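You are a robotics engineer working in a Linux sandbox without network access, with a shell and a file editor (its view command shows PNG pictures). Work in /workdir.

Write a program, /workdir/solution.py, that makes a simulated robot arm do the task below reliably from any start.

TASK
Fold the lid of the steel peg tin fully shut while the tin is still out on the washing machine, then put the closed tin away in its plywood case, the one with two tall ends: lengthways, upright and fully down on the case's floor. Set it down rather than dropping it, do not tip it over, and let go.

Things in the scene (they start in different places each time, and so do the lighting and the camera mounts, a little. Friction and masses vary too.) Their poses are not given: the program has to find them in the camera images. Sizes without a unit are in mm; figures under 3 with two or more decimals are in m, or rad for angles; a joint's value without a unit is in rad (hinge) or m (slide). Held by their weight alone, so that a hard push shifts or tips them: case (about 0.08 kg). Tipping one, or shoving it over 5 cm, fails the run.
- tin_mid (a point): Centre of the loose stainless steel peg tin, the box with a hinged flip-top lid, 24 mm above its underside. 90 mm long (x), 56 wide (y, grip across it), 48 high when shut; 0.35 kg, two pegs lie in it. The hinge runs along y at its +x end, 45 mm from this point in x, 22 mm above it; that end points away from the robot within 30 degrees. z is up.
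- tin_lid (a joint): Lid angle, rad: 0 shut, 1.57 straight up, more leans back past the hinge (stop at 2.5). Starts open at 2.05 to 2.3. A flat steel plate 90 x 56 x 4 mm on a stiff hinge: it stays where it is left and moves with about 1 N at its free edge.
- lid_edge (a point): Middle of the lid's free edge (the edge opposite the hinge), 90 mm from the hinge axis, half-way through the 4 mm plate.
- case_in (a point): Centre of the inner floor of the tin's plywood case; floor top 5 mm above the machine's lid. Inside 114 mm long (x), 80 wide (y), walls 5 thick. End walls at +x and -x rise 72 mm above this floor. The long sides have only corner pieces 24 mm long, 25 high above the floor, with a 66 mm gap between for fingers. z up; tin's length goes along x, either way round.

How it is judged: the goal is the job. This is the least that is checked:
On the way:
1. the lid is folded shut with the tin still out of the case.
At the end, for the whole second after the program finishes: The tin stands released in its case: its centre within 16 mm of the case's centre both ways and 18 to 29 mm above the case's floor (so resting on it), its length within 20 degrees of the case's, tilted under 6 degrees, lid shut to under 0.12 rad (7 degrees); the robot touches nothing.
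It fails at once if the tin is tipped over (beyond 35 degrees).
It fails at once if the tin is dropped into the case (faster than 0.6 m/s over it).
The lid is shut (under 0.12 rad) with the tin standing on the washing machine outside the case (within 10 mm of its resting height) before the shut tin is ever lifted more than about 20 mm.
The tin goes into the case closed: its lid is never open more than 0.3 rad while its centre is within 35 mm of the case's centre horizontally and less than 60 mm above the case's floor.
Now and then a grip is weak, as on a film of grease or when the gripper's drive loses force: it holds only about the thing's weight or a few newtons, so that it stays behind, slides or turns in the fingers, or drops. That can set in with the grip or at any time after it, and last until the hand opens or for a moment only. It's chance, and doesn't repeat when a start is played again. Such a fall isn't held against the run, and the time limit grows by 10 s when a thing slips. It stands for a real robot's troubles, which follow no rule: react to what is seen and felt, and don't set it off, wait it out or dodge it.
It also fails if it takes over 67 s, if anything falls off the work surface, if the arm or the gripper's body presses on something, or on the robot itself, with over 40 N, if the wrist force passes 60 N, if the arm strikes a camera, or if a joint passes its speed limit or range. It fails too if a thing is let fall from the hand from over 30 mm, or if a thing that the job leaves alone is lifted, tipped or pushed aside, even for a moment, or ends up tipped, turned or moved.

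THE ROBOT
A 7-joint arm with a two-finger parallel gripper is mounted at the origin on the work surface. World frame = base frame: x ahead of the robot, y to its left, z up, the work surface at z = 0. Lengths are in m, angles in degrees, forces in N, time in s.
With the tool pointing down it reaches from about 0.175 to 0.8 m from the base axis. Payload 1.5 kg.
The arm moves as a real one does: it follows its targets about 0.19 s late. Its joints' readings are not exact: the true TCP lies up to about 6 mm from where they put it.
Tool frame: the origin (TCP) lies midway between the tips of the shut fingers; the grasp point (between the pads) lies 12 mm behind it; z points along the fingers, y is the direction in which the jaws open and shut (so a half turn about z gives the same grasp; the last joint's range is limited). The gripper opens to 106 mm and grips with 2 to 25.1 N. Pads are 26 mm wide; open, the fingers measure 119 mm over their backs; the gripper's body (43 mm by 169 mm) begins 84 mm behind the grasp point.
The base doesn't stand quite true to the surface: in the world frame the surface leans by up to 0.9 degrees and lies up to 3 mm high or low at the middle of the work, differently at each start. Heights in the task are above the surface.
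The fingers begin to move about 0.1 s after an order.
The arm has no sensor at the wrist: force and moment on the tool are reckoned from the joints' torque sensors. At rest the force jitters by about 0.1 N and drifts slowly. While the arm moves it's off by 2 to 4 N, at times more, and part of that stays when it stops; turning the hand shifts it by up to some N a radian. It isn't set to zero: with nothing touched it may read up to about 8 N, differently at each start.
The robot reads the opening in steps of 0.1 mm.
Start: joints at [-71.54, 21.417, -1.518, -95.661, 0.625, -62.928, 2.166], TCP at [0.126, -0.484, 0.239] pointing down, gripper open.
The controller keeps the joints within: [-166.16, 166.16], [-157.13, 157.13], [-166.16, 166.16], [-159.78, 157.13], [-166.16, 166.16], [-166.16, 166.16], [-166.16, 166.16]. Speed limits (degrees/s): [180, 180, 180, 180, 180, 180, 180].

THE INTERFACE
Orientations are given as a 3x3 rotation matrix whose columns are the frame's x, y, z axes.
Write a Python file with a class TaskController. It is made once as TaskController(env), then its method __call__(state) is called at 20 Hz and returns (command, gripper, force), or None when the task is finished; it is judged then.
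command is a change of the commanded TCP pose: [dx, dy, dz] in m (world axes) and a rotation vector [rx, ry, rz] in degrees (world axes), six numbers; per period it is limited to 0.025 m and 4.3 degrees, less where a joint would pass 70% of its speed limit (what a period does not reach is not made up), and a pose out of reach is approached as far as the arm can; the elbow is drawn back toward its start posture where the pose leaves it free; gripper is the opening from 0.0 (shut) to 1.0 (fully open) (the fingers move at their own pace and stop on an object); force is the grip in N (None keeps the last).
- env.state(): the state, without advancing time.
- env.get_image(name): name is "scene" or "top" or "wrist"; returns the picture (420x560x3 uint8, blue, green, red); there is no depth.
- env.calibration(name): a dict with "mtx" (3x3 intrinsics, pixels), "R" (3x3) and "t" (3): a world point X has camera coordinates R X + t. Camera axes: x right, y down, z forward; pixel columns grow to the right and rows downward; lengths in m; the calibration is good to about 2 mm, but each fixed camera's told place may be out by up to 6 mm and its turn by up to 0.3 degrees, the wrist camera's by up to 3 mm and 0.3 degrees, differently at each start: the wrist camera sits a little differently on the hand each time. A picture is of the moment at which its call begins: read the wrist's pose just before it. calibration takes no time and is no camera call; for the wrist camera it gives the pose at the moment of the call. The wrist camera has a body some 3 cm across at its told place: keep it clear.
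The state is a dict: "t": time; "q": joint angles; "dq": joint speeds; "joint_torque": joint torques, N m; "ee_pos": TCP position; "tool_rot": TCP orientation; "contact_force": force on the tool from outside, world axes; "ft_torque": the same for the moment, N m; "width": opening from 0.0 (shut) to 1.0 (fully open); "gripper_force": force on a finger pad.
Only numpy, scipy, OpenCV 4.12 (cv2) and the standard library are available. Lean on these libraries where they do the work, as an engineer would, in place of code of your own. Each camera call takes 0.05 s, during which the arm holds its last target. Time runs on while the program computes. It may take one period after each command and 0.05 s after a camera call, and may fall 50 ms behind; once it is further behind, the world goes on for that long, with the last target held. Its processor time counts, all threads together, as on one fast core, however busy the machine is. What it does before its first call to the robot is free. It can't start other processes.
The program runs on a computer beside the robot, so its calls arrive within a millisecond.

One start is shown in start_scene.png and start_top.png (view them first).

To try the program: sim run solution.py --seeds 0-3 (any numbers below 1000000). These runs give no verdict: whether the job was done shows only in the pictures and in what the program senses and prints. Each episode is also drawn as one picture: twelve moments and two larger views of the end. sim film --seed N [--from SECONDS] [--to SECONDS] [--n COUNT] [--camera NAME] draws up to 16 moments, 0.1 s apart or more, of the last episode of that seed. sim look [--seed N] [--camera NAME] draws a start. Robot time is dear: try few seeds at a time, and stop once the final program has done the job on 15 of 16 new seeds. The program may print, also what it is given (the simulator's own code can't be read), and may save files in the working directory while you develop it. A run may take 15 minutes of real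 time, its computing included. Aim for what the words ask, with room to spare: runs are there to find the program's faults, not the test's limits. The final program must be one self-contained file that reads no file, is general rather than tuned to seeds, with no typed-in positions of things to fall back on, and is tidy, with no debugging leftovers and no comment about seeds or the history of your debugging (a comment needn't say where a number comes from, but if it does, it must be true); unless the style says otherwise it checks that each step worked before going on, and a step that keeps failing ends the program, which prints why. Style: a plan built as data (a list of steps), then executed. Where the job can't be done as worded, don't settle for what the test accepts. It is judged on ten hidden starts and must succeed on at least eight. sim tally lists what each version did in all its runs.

View /workdir/start_scene.png

View /workdir/start_top.png

```bash
cd /workdir; ls -la; sim --help; sim run --help; sim look --help; nproc; python3 -V
```

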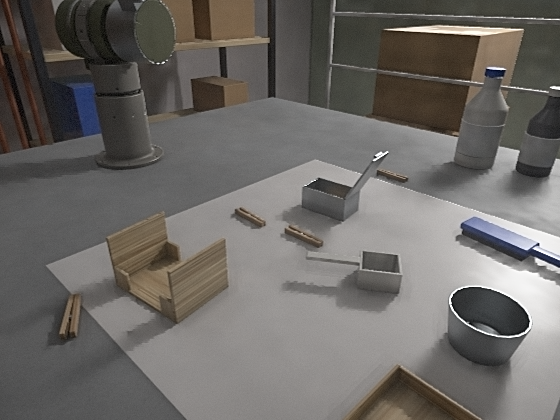

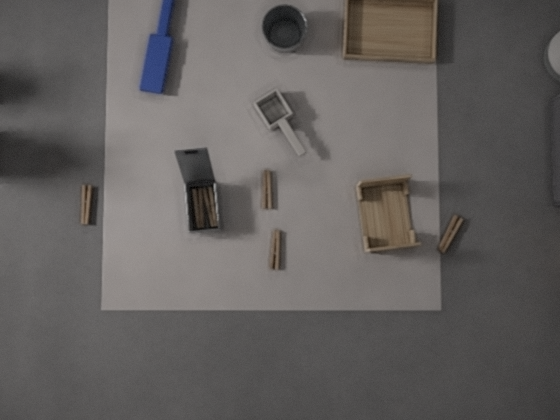

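```text
total 592
drwxr-xr-x  3 agent agent   4096 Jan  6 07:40 .
drwxr-xr-x 23 root  root    4096 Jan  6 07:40 ..
drwxr-xr-x  2 agent agent   4096 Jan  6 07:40 pics
-rw-r--r--  1 agent agent 319643 Jan  1  1970 start_scene.png
-rw-r--r--  1 agent agent 266964 Jan  1  1970 start_top.png
usage: sim [-h] {run,look,film,tally} ...

positional arguments:
  {run,look,film,tally}

options:
  -h, --help            show this help message and exit
usage: sim run [-h] [--seeds SEEDS] [--film] program

positional arguments:
  program

options:
  -h, --help     show this help message and exit
  --seeds SEEDS
  --film
usage: sim look [-h] [--seed SEED] [--camera CAMERA]

options:
  -h, --help       show this help message and exit
  --seed SEED
  --camera CAMERA
4
Python 3.13.15
```

```bash
cd /workdir; for s in 1 2; do for c in scene top wrist; do sim look --seed $s --camera $c; done; done; ls pics; sim tally; sim film --help; python3 -c "import cv2,scipy,numpy;print(cv2.__version__,scipy.__version__,numpy.__version__)"; pip list 2>/dev/null
```

```text
picture: /workdir/pics/look_1.png
picture: /workdir/pics/look_2.png
picture: /workdir/pics/look_3.png
picture: /workdir/pics/look_4.png
picture: /workdir/pics/look_5.png
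picture: /workdir/pics/look_6.png
look_1.png
look_2.png
look_3.png
look_4.png
look_5.png
look_6.png
no runs yet
usage: sim film [-h] [--seed SEED] [--from START] [--to STOP] [--n N]
                [--camera CAMERA]

options:
  -h, --help       show this help message and exit
  --seed SEED
  --from START
  --to STOP
  --n N
  --camera CAMERA
4.12.0 1.16.1 2.3.5
```

```bash
cd /workdir; python3 -c "
import cv2,numpy as np
I=[cv2.imread(f'pics/look_{i}.png') for i in range(1,7)]
print([i.shape for i in I])
cv2.imwrite('m.png',np.vstack([np.hstack(I[:3]),np.hstack(I[3:])]))"
```

View /workdir/m.png

```text
[(420, 560, 3), (420, 560, 3), (420, 560, 3), (420, 560, 3), (420, 560, 3), (420, 560, 3)]
```

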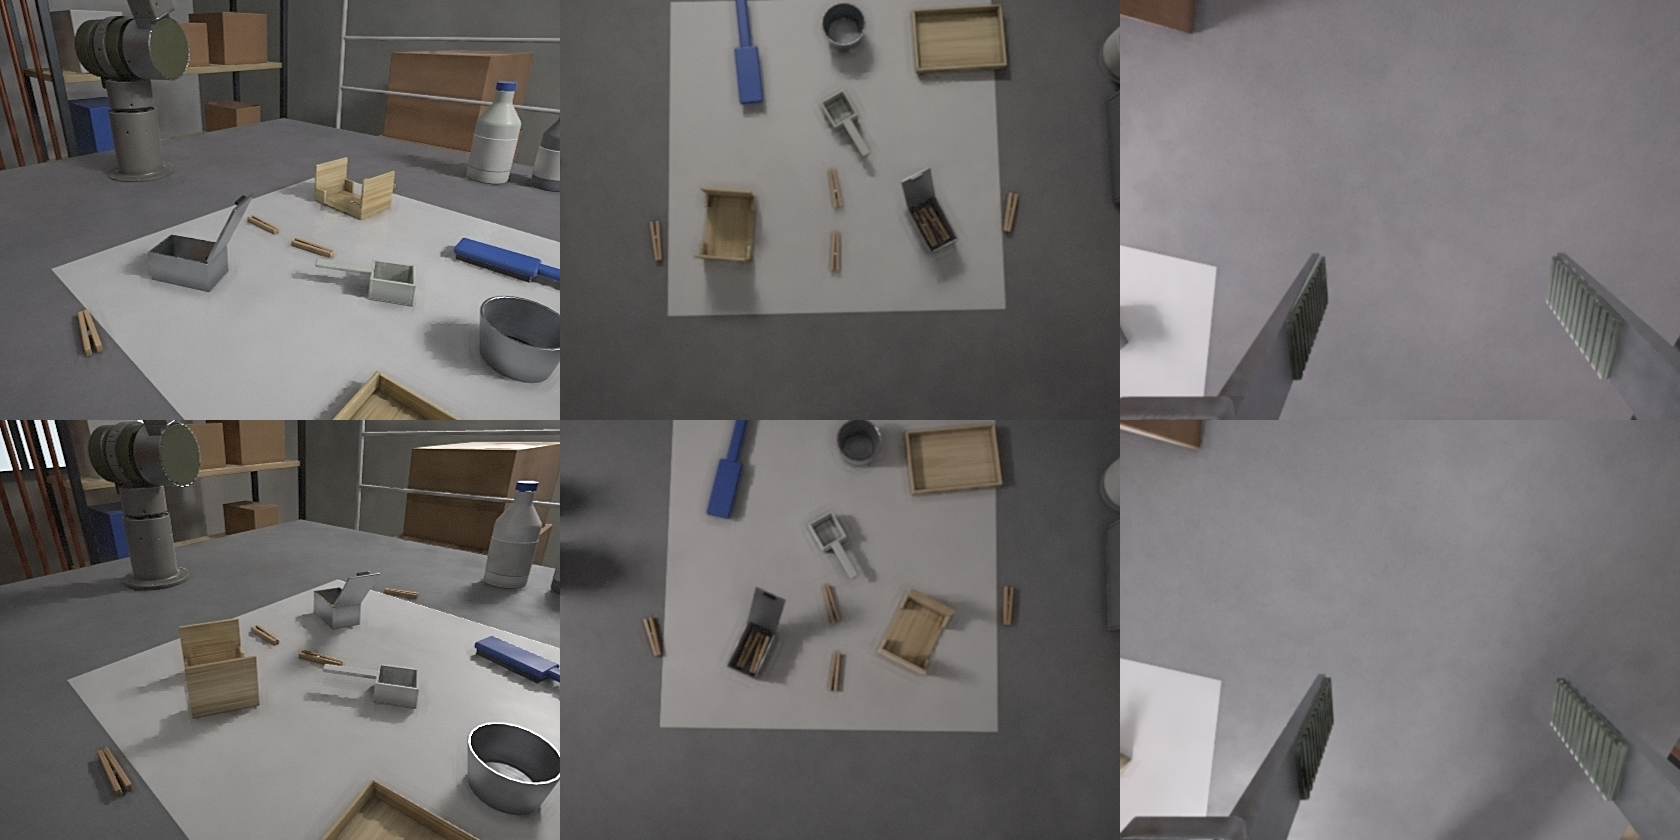

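```bash
cd /workdir; mkdir -p data; cat > probe0.py <<'E'
import numpy as np, pickle, os, time
class TaskController:
    def __init__(s, env):
        d={'state':env.state()}
        for c in ('top','scene','wrist'):
            d[c]=(env.calibration(c),env.get_image(c))
        n=len([f for f in os.listdir('data') if f.startswith('s0_')])
        pickle.dump(d,open(f'data/s0_{n:02d}_{time.time_ns()%100000}.pkl','wb'))
        np.set_printoptions(precision=4,suppress=True)
        if n<2:
            print(d['state'])
            for c in ('top','scene','wrist'):
                k=d[c][0];print(c,k,-np.array(k['R']).T@k['t'])
    def __call__(s,st): return None
E
time sim run probe0.py --seeds 0-1; ls data; sim tally
```

```text
seed 0: ran (1.45 s)
  peaks (forces smoothed over 0.04 s; joint_speed as a share of its limit): {'wrist_N': 0.18, 'joint_speed': 0.0}
  printed:
    {'t': 0.0, 'q': array([-71.5379,  21.809 ,  -1.4462, -96.0657,   0.7278, -62.932 ,
             2.1663]), 'dq': array([-0.2086,  0.4615, -0.0227, -0.4341,  0.1919,  0.0486,  0.0146]), 'joint_torque': array([ -1.3673, -24.909 ,  -2.7509,  10.9345,  -1.2433,   0.5159,
             0.1035]), 'ee_pos': array([ 0.126 , -0.48  ,  0.2327]), 'tool_rot': array([[ 0.2523, -0.9677, -0.0023],
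           [-0.9676, -0.2523,  0.0139],
           [-0.014 , -0.0013, -0.9999]]), 'contact_force': array([ 1.6951,  2.0128, -3.2921]), 'ft_torque': array([ 0.3342, -0.1337,  0.0891]), 'gripper_force': 0.0, 'width': 0.9996980562370258}
    top {'mtx': array([[657.1578,   0.    , 285.7901],
           [  0.    , 657.1578, 209.5732],
           [  0.    ,   0.    ,   1.    ]]), 'R': array([[-0.0073, -1.    , -0.0063],
           [-0.9951,  0.0079, -0.099 ],
           [ 0.0991,  0.0055, -0.9951]]), 't': array([-0.0227,  0.5165,  1.1538])} [ 0.3994 -0.0331  1.1991]
    scene {'mtx': array([[401.869 ,   0.    , 284.0785],
           [  0.    , 401.869 , 209.3475],
           [  0.    ,   0.    ,   1.    ]]), 'R': array([[ 0.6883,  0.7254,  0.0084],
           [ 0.3319, -0.3045, -0.8928],
           [-0.6451,  0.6173, -0.4503]]), 't': array([-0.3353, -0.1193,  0.9989])} [ 0.9147 -0.4097  0.3461]
    wrist {'mtx': array([[355.614 ,   0.    , 280.5828],
           [  0.    , 355.614 , 206.717 ],
           [  0.    ,   0.    ,   1.    ]]), 'R': array([[-0.9677, -0.2522, -0.0016],
           [-0.24  ,  0.919 ,  0.3128],
           [-0.0774,  0.3031, -0.9498]]), 't': array([0.0209, 0.431 , 0.5469])} [ 0.166  -0.5566  0.3846]
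seed 1: ran (1.45 s)
  peaks (forces smoothed over 0.04 s; joint_speed as a share of its limit): {'wrist_N': 0.09, 'joint_speed': 0.0}
  printed:
    {'t': 0.0, 'q': array([-71.5503,  21.4186,  -1.455 , -95.6664,   0.7238, -62.9445,
             2.1659]), 'dq': array([-0.1956, -0.0133,  0.0682,  0.1202,  0.0239,  0.0872,  0.0788]), 'joint_torque': array([  0.6245, -26.5557,  -1.4195,  10.0008,  -0.4845,  -0.3343,
             0.0152]), 'ee_pos': array([ 0.1269, -0.4835,  0.2384]), 'tool_rot': array([[ 0.2521, -0.9677,  0.0018],
           [-0.9677, -0.2521,  0.0009],
           [-0.0005, -0.002 , -1.    ]]), 'contact_force': array([-0.0443, -2.8067, -0.8729]), 'ft_torque': array([ 0.0015, -0.0091,  0.0087]), 'gripper_force': 0.0, 'width': 0.9996980562370258}
    top {'mtx': array([[657.1578,   0.    , 285.7901],
           [  0.    , 657.1578, 209.5732],
           [  0.    ,   0.    ,   1.    ]]), 'R': array([[-0.0201, -0.9998, -0.0018],
           [-0.9951,  0.0202, -0.0964],
           [ 0.0964, -0.0001, -0.9953]]), 't': array([-0.0014,  0.5126,  1.175 ])} [ 0.3967 -0.0116  1.2189]
    scene {'mtx': array([[401.869 ,   0.    , 284.0785],
           [  0.    , 401.869 , 209.3475],
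           [  0.    ,   0.    ,   1.    ]]), 'R': array([[ 0.71  ,  0.7042, -0.0008],
           [ 0.2749, -0.2783, -0.9203],
           [-0.6483,  0.6532, -0.3911]]), 't': array([-0.3525, -0.093 ,  0.9955])} [ 0.9212 -0.428   0.3035]
    wrist {'mtx': array([[355.614 ,   0.    , 280.5828],
           [  0.    , 355.614 , 206.717 ],
           [  0.    ,   0.    ,   1.    ]]), 'R': array([[-0.9677, -0.252 , -0.0023],
           [-0.2411,  0.923 ,  0.3   ],
           [-0.0735,  0.2909, -0.9539]]), 't': array([0.0212, 0.4378, 0.5479])} [ 0.1664 -0.5581  0.3914]
2 run
s0_00_92701.pkl
s0_01_3779.pkl
version 1, probe0.py: 2 runs, on seeds 0-1; peak wrist force 0 N, highest fall 0 mm, largest shift of a thing to be left alone 0 mm
The program as it stands hasn't run.

real	0m2.292s
user	0m0.026s
sys	0m0.004s
```

```bash
cd /workdir; sim run probe0.py --seeds 2-11 | grep -c ran; python3 -c "
import cv2,numpy as np,pickle,glob
D=[pickle.load(open(f,'rb')) for f in sorted(glob.glob('data/s0*'))]
I=[d['top'][1] for d in D]
cv2.imwrite('m.png',np.vstack([np.hstack([i[:340,60:500] for i in I[k:k+4]]) for k in (0,4,8)]))
I=[d['scene'][1] for d in D]
cv2.imwrite('m2.png',np.vstack([np.hstack([i[100:380,20:460] for i in I[k:k+4]]) for k in (0,4,8)]))
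"; ls pics data
```

View /workdir/m.png

View /workdir/m2.png

```text
10
data:
s0_00_92701.pkl
s0_01_3779.pkl
s0_02_40294.pkl
s0_03_62788.pkl
s0_04_40968.pkl
s0_05_96280.pkl
s0_06_25106.pkl
s0_07_95894.pkl
s0_08_42601.pkl
s0_09_33515.pkl
s0_10_5517.pkl
s0_11_83162.pkl

pics:
look_1.png
look_2.png
look_3.png
look_4.png
look_5.png
look_6.png
```

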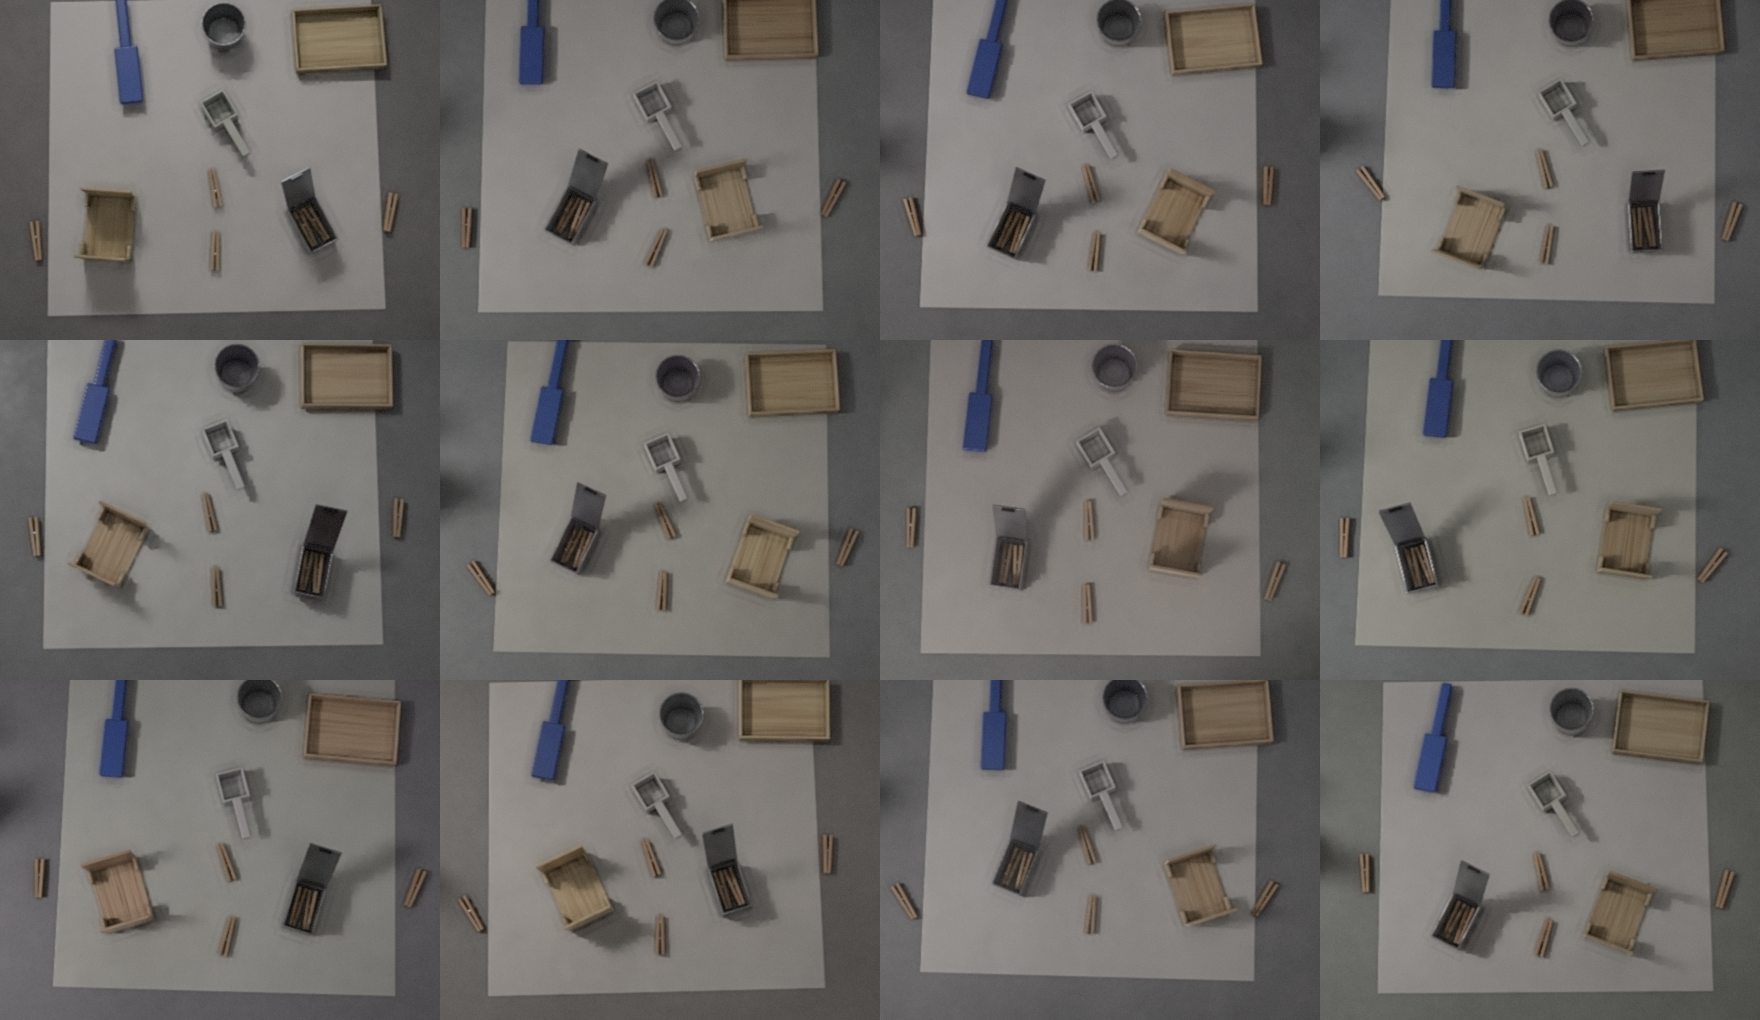

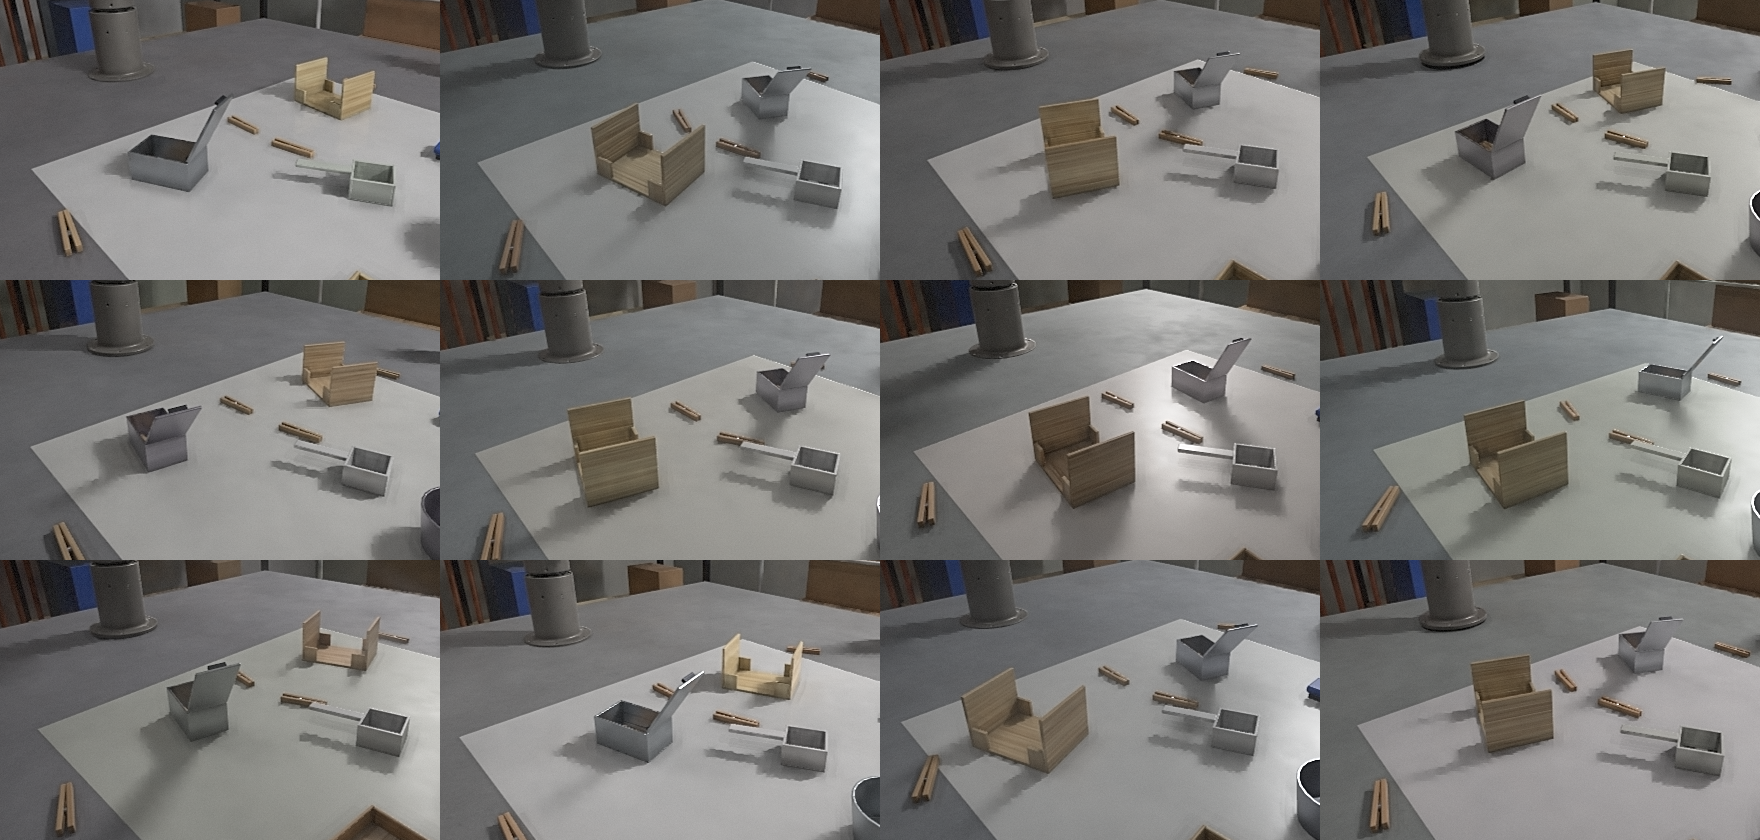

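```bash
cd /workdir; cat > vis.py <<'E'
import itertools

import cv2
import numpy as np
from scipy.optimize import minimize
from scipy.spatial.transform import Rotation

MM = 1e-3
TIN_LENGTH, TIN_WIDTH, TIN_HEIGHT = 90 * MM, 56 * MM, 48 * MM
LID_THICKNESS = 4 * MM
HINGE = np.array([45, 0, 46]) * MM      # in the tin's frame, whose origin is under its centre

def rot_z(angle):
    return Rotation.from_rotvec([0, 0, angle]).as_matrix()


def rot_y(angle):
    return Rotation.from_rotvec([0, angle, 0]).as_matrix()


class Part:
    """A rigid union of boxes (corners in mm) with points spread along its creases."""

    def __init__(self, boxes, hinged=False):
        self.boxes = np.sort(np.array(boxes, float), axis=1) * MM
        self.hinged = hinged
        points, directions = [], []
        for box, axis in itertools.product(self.boxes, range(3)):
            along, u, v = np.roll(np.eye(3), -axis, axis=0)
            length = (box[1] - box[0]) @ along
            count = int(length / (4 * MM))
            for i, j, k in itertools.product(range(2), range(2), range(count)):
                point = (box[i] * u + box[j] * v + box[0] * along + along * length * (k + 0.5) / count)
                filled = sum(self._contains(point + 1e-4 * (a * u + b * v)) for a in (-1, 1) for b in (-1, 1))
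                if filled == 1:
                    points.append(point)
                    directions.append(along)
        self.points, self.directions = np.array(points), np.array(directions)

    def _contains(self, point):
        return bool(np.all((point > self.boxes[:, 0]) & (point < self.boxes[:, 1]), axis=1).any())

    def frame(self, pose):
        """Rotation and origin in the world for pose = (x, y, z, yaw, lid angle)."""
        rotation = rot_z(pose[3])
        if self.hinged:
            return rotation @ rot_y(pose[4]), pose[:3] + rotation @ HINGE
        return rotation, pose[:3]

    def hides(self, pose, eye, points):
        rotation, origin = self.frame(pose)
        start = (eye - origin) @ rotation
        rays = (points - eye) @ rotation + 1e-12
        shrunk = self.boxes + np.array([[1e-4], [-1e-4]])
        hits = (shrunk[:, :, None, :] - start) / rays
        near, far = hits.min(axis=1).max(axis=2), hits.max(axis=1).min(axis=2)
        return ((near < far) & (near < 1)).any(axis=0)


W=2
TIN_OPEN = [Part([[(-45, -28, 0), (45, 28, W)]]
                 + [[(s * 45, -28, 0), (s * (45-W), 28, 44)] for s in (-1, 1)]
                 + [[(-45, s * 28, 0), (45, s * (28-W), 44)] for s in (-1, 1)]),
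            Part([[(-90, -28, -2), (0, 28, 2)]], hinged=True)]
TIN_SHUT = [Part([[(-45, -28, 0), (45, 28, 48)]])]
CASE = [Part([[(-62, -45, 0), (62, 45, 5)]]
             + [[(s * 57, -45, 0), (s * 62, 45, 77)] for s in (-1, 1)]
             + [[(s * 33, r * 40, 0), (s * 62, r * 45, 30)] for s in (-1, 1) for r in (-1, 1)])]


class View:
    """One picture with its camera, and maps of how strongly an edge runs in each direction."""
    BINS = 12

    def __init__(self, calibration, image):
        self.image = image
        self.mtx, self.R, self.t = (np.asarray(calibration[k], float) for k in ("mtx", "R", "t"))
        self.eye = -self.R.T @ self.t
        self._maps = {}

    def project(self, points):
        h = (points @ self.R.T + self.t) @ self.mtx.T
        return h[..., :2] / h[..., 2:]

    def on_plane(self, pixel, z):
        ray = self.R.T @ np.linalg.solve(self.mtx, [pixel[0], pixel[1], 1.0])
        return self.eye + ray * (z - self.eye[2]) / ray[2]

    def edge_maps(self, blur):
        if blur not in self._maps:
            if blur:
                self._maps[blur] = np.array([cv2.GaussianBlur(m, (0, 0), blur) for m in self.edge_maps(0)])
            else:
                log = cv2.GaussianBlur(np.log(self.image.astype(np.float32) + 12), (0, 0), 0.7)
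                gx, gy = (cv2.Sobel(log, cv2.CV_32F, d, 1 - d, scale=1 / 8) for d in (1, 0))
                mean = np.full((1, 3), 1 / 3, np.float32)
                xx, xy, yy = (cv2.transform(a, mean) for a in (gx * gx, gx * gy, gy * gy))
                energy = xx + yy + 1e-9
                size = np.sqrt(energy)
                strength = size / (size + 0.04) / energy
                cos2, sin2 = xx - yy, 2 * xy
                maps = []
                for angle in np.arange(self.BINS) * 2 * np.pi / self.BINS:
                    aligned = cos2 * np.float32(np.cos(angle)) + sin2 * np.float32(np.sin(angle))
                    maps.append(np.maximum(2 * aligned - energy, 0) * strength)
                self._maps[0] = np.array(maps)
        return self._maps[blur]


def edge_points(model, pose):
    frames = [part.frame(pose) for part in model]
    return np.vstack([part.points @ R.T + o for part, (R, o) in zip(model, frames)])


def visible_edges(model, pose, view):
    """Indices of the edge points that the view sees, their direction bins and their lengths in pixels."""
    points = edge_points(model, pose)
    directions = np.vstack([part.directions @ part.frame(pose)[0].T for part in model])
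    seen = np.flatnonzero(~np.any([part.hides(pose, view.eye, points) for part in model], axis=0))
    step = view.project(points[seen] + directions[seen] * MM) - view.project(points[seen])
    normal = np.arctan2(step[:, 0], -step[:, 1])
    bins = np.round(normal / np.pi * View.BINS).astype(int) % View.BINS
    length = np.hypot(*step.T)
    return seen, bins, length / length.sum()


def sample(maps, bins, pixels):
    height, width = maps.shape[1:]
    u = np.clip(pixels[..., 0], 0, width - 1).astype(np.float32)
    v = (np.clip(pixels[..., 1], 0, height - 1) + bins * height).astype(np.float32)
    return cv2.remap(maps.reshape(-1, width), np.atleast_2d(u), np.atleast_2d(v), cv2.INTER_LINEAR)


def search(model, views, guess, reach, step, yaws, blur):
    """Best (score, pose) on a grid of positions around the guess, for each yaw; best first."""
    ticks = np.arange(-reach, reach + step / 2, step)
    shifts = np.array([(x, y, 0) for x in ticks for y in ticks])
    found = []
    for yaw in yaws:
        pose = np.array([*guess[:3], yaw, guess[4]])
        points, scores = edge_points(model, pose), 0
        for view in views:
            seen, bins, weights = (a[::2] for a in visible_edges(model, pose, view))
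            pixels = view.project(points[seen] + shifts[:, None])
            scores = scores + sample(view.edge_maps(blur), bins, pixels) @ weights / weights.sum()
        pose[:3] += shifts[scores.argmax()]
        found.append((scores.max() / len(views), pose))
    return sorted(found, key=lambda f: -f[0])


def refine(model, views, pose, free, blurs):
    """Climb to the pose whose projected edges lie best on the pictures' edges: (score, pose)."""
    scale = np.array([2 * MM, 2 * MM, 3 * MM, 0.04, 0.05])[free]
    for blur in blurs:
        edges = [visible_edges(model, pose, view) for view in views]

        def cost(x):
            trial = pose.copy()
            trial[free] += x * scale
            points = edge_points(model, trial)
            return -np.mean([sample(view.edge_maps(blur), bins, view.project(points[seen]))[0] @ weights
                             for view, (seen, bins, weights) in zip(views, edges)])

        simplex = np.vstack([np.zeros(len(free)), np.eye(len(free))])
        result = minimize(cost, simplex[0], method="Nelder-Mead",
                          options=dict(initial_simplex=simplex, xatol=0.05, fatol=1e-3, maxfev=250))
        pose = pose.copy()
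        pose[free] += result.x * scale
    return -result.fun, pose


def wood_mask(image):
    image = cv2.GaussianBlur(image, (0, 0), 0.8).astype(np.float32) + 4
    warmth = np.log(image[..., 2] / image[..., 0])
    return (warmth - np.median(warmth) > 0.22).astype(np.uint8)

def wood_blobs(top):
    mask = cv2.morphologyEx(wood_mask(top.image), cv2.MORPH_CLOSE, np.ones((5, 5), np.uint8))
    _, _, stats, centres = cv2.connectedComponentsWithStats(mask)
    pixel_area = (top.eye[2] / top.mtx[0, 0]) ** 2
    return [(top.on_plane(c, 0.02), s[cv2.CC_STAT_AREA] * pixel_area) for s, c in zip(stats[1:], centres[1:])]
E
cat > dbg.py <<'E'
import cv2,numpy as np
def overlay(V,model,pose,view,half=70,zoom=3,col=(0,255,0)):
    c=view.project(pose[:3]+[0.01,0,0.04]).round().astype(int)
    pad=cv2.copyMakeBorder(view.image,300,300,300,300,cv2.BORDER_CONSTANT)
    x0,y0=c[0]-half,c[1]-half
    im=cv2.resize(pad[y0+300:y0+300+2*half,x0+300:x0+300+2*half],None,fx=zoom,fy=zoom,interpolation=cv2.INTER_CUBIC)
    im=cv2.convertScaleAbs(im,alpha=1.3)
    seen,_,_=V.visible_edges(model,pose,view)
    for p in view.project(V.edge_points(model,pose)[seen]):
        q=((p-[x0,y0]+.5)*zoom-.5).round().astype(int)
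        cv2.rectangle(im,tuple(map(int,q)),tuple(map(int,q)),col,-1)
    return im
def grid(ims,n):
    ims=list(ims)
    while len(ims)%n: ims.append(np.zeros_like(ims[0]))
    return np.vstack([np.hstack(ims[i:i+n]) for i in range(0,len(ims),n)])
E
cat > t1.py <<'E'
import vis as V,dbg,pickle,glob,time,numpy as np,cv2
cv2.setNumThreads(1)
np.set_printoptions(precision=3,suppress=True)
ims=[]
for f in sorted(glob.glob('data/s0*')):
    d=pickle.load(open(f,'rb'));t=time.process_time()
    top,sc=V.View(*d['top']),V.View(*d['scene'])
    B=[b for b in V.wood_blobs(top) if b[1]>3e-4]
    print(f,[(b[0][:2].round(2).tolist(),round(b[1]*1e4)) for b in B])
    for model,lo,hi,yaws,free in((V.TIN_OPEN,4e-4,6e-3,None,[0,1,3,4]),(V.CASE,6e-3,3e-2,np.radians(np.arange(-90,90,6)),[0,1,3])):
        R=[]
        for c,a in B:
            if lo<a<hi:
                ys=yaws if yaws is not None else np.radians(np.arange(-60,61,6))
                s,p=V.search(model,[top,sc],[c[0],c[1],0,0,2.17],.021,.003,ys,1.5)[0]
                s2,p=V.refine(model,[top],p,free,[1.0,0])
                s3,p3=V.refine(model,[sc],p,free,[1.5,0])
                R.append((s,s2,s3,p,p3))
        R.sort(key=lambda r:-r[0])
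        print('  ',[np.round(r[:3],2).tolist() for r in R[:3]],R[0][3],R[0][4]-R[0][3])
        ims+= [dbg.overlay(V,model,R[0][3],top,55,2),dbg.overlay(V,model,R[0][4],sc,55,2)]
    print(time.process_time()-t)
cv2.imwrite('m.png',dbg.grid(ims,8))
E
OMP_NUM_THREADS=1 python3 t1.py
```

View /workdir/m.png

```text
data/s0_00_92701.pkl [([0.83, -0.23], 190), ([0.55, 0.01], 6), ([0.49, 0.2], 114), ([0.5, -0.31], 14), ([0.48, -0.17], 28), ([0.46, 0.33], 11), ([0.44, 0.01], 7)]
   [[0.33, 0.6, 0.61], [0.13, 0.23, 0.15], [0.12, 0.23, 0.16]] [ 0.483 -0.165  0.     0.438  1.99 ] [ 0.007 -0.015  0.     0.003  0.087]
   [[0.36, 0.48, 0.52], [0.18, 0.42, 0.08]] [ 0.488  0.202  0.    -0.112  2.17 ] [ 0.007 -0.011  0.     0.017  0.   ]
1.078624468
data/s0_01_3779.pkl [([0.85, -0.22], 184), ([0.57, -0.01], 10), ([0.53, -0.14], 114), ([0.54, -0.33], 13), ([0.51, 0.14], 28), ([0.49, 0.33], 13), ([0.45, -0.01], 9)]
   [[0.3, 0.55, 0.45], [0.14, 0.18, 0.27], [0.14, 0.19, 0.06]] [ 0.508  0.14   0.    -0.462  2.265] [-0.022  0.019  0.    -0.024  0.025]
   [[0.33, 0.38, 0.55], [0.16, 0.32, 0.06]] [ 0.526 -0.135  0.     0.176  2.17 ] [-0.01   0.001  0.     0.054  0.   ]
0.997110994
data/s0_02_40294.pkl [([0.85, -0.23], 198), ([0.57, 0.0], 9), ([0.57, -0.33], 14), ([0.52, -0.16], 114), ([0.5, 0.32], 12), ([0.48, 0.14], 31), ([0.44, -0.01], 10)]
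   [[0.38, 0.59, 0.51], [0.15, 0.15, 0.2], [0.14, 0.22, 0.16]] [ 0.478  0.142  0.    -0.385  2.195] [-0.008  0.003  0.    -0.025  0.   ]
   [[0.35, 0.41, 0.51], [0.17, 0.35, 0.05]] [ 0.514 -0.156  0.    -0.433  2.17 ] [-0.002  0.002  0.    -0.015  0.   ]
0.9946650799999999
data/s0_03_62788.pkl [([0.84, -0.24], 184), ([0.57, 0.0], 11), ([0.54, 0.32], 11), ([0.46, 0.13], 117), ([0.48, -0.34], 14), ([0.47, -0.18], 32), ([0.43, -0.0], 11)]
   [[0.36, 0.57, 0.56], [0.15, 0.22, 0.22], [0.14, 0.2, 0.16]] [ 0.47  -0.177  0.     0.067  2.033] [ 0.004 -0.001  0.     0.013  0.038]
   [[0.36, 0.41, 0.49], [0.17, 0.36, 0.11]] [ 0.455  0.131  0.    -0.314  2.17 ] [ 0.007  0.001  0.    -0.021  0.   ]
1.0055980080000002
data/s0_04_40968.pkl [([0.82, -0.26], 198), ([0.57, 0.0], 8), ([0.56, -0.34], 12), ([0.51, 0.18], 114), ([0.53, 0.32], 10), ([0.46, -0.18], 30), ([0.44, -0.01], 9)]
   [[0.39, 0.56, 0.56], [0.15, 0.28, 0.11], [0.15, 0.21, 0.27]] [ 0.467 -0.181  0.    -0.199  2.214] [ 0.002 -0.001  0.    -0.023  0.107]
   [[0.36, 0.43, 0.49], [0.19, 0.41, 0.07]] [ 0.516  0.186  0.    -0.469  2.17 ] [-0.002 -0.001  0.     0.019  0.   ]
1.0135659190000004
data/s0_05_96280.pkl [([0.84, -0.24], 204), ([0.57, -0.0], 11), ([0.51, -0.18], 122), ([0.52, 0.16], 27), ([0.53, -0.34], 13), ([0.46, 0.33], 12), ([0.44, -0.0], 11)]
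   [[0.37, 0.59, 0.47], [0.14, 0.2, 0.17], [0.14, 0.21, 0.22]] [ 0.524  0.158  0.    -0.398  2.174] [-0.009  0.015  0.    -0.019  0.011]
   [[0.36, 0.41, 0.55], [0.18, 0.37, 0.07]] [ 0.504 -0.185  0.    -0.334  2.17 ] [-0.006  0.009  0.     0.006  0.   ]
0.9934381180000003
data/s0_06_25106.pkl [([0.83, -0.23], 203), ([0.55, -0.16], 114), ([0.57, 0.0], 6), ([0.56, 0.33], 10), ([0.49, 0.14], 17), ([0.47, -0.34], 9), ([0.42, 0.0], 7)]
   [[0.31, 0.47, 0.55], [0.14, 0.21, 0.16], [0.13, 0.16, 0.15]] [ 0.494  0.143  0.    -0.092  2.085] [-0.007  0.014  0.    -0.013  0.014]
   [[0.37, 0.4, 0.61], [0.18, 0.38, 0.08]] [ 0.54  -0.159  0.    -0.172  2.17 ] [-0.002  0.002  0.     0.005  0.   ]
0.9801094780000001
data/s0_07_95894.pkl [([0.85, -0.23], 207), ([0.57, -0.01], 12), ([0.53, -0.18], 122), ([0.53, 0.33], 12), ([0.48, 0.2], 27), ([0.49, -0.34], 13), ([0.43, -0.01], 13)]
   [[0.41, 0.61, 0.55], [0.14, 0.22, 0.14], [0.13, 0.15, 0.18]] [0.482 0.196 0.    0.302 2.12 ] [ 0.008 -0.009  0.    -0.012  0.083]
   [[0.33, 0.41, 0.5], [0.17, 0.35, 0.07]] [ 0.53  -0.178  0.    -0.127  2.17 ] [ 0.01  -0.003  0.    -0.006  0.   ]
1.0010477380000005
data/s0_08_42601.pkl [([0.82, -0.23], 205), ([0.56, -0.0], 10), ([0.5, 0.19], 121), ([0.53, 0.34], 13), ([0.52, -0.34], 13), ([0.48, -0.14], 34), ([0.43, -0.01], 11)]
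   [[0.42, 0.61, 0.48], [0.13, 0.22, 0.16], [0.13, 0.15, 0.11]] [ 0.484 -0.145  0.    -0.253  2.127] [-0.001  0.006  0.    -0.038  0.019]
   [[0.34, 0.43, 0.54], [0.16, 0.32, 0.16]] [0.499 0.187 0.    0.378 2.17 ] [-0.005  0.016  0.    -0.054  0.   ]
1.0380564860000003
data/s0_09_33515.pkl [([0.86, -0.25], 189), ([0.58, -0.32], 13), ([0.58, 0.01], 8), ([0.53, 0.15], 113), ([0.52, -0.14], 29), ([0.49, 0.34], 10), ([0.44, -0.01], 9)]
   [[0.36, 0.48, 0.49], [0.15, 0.13, 0.24], [0.13, 0.14, 0.22]] [ 0.518 -0.133  0.     0.246  2.269] [-0.005 -0.001  0.     0.022  0.058]
   [[0.33, 0.42, 0.49], [0.18, 0.37, 0.06]] [0.528 0.146 0.    0.421 2.17 ] [-0.012 -0.002  0.    -0.003  0.   ]
1.1360921879999992
data/s0_10_5517.pkl [([0.83, -0.25], 203), ([0.57, 0.01], 9), ([0.5, -0.2], 114), ([0.53, 0.13], 20), ([0.48, -0.32], 13), ([0.46, 0.34], 10), ([0.45, -0.0], 8)]
   [[0.32, 0.51, 0.5], [0.14, 0.14, 0.17], [0.13, 0.19, 0.12]] [ 0.53   0.133  0.    -0.333  2.27 ] [-0.006  0.014  0.    -0.012  0.05 ]
   [[0.37, 0.43, 0.56], [0.17, 0.35, 0.12]] [ 0.501 -0.196  0.     0.329  2.17 ] [0.001 0.001 0.    0.015 0.   ]
1.1203004940000003
data/s0_11_83162.pkl [([0.82, -0.22], 190), ([0.55, 0.33], 13), ([0.54, 0.0], 9), ([0.51, -0.33], 14), ([0.47, -0.14], 110), ([0.45, 0.16], 28), ([0.42, -0.0], 10)]
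   [[0.37, 0.6, 0.47], [0.16, 0.21, 0.19], [0.13, 0.18, 0.17]] [ 0.453  0.156  0.    -0.444  2.187] [ 0.012 -0.01   0.    -0.038  0.007]
   [[0.34, 0.39, 0.51], [0.18, 0.36, 0.09]] [ 0.463 -0.139  0.    -0.377  2.17 ] [ 0.011 -0.003  0.    -0.006  0.   ]
1.0532998199999994
```

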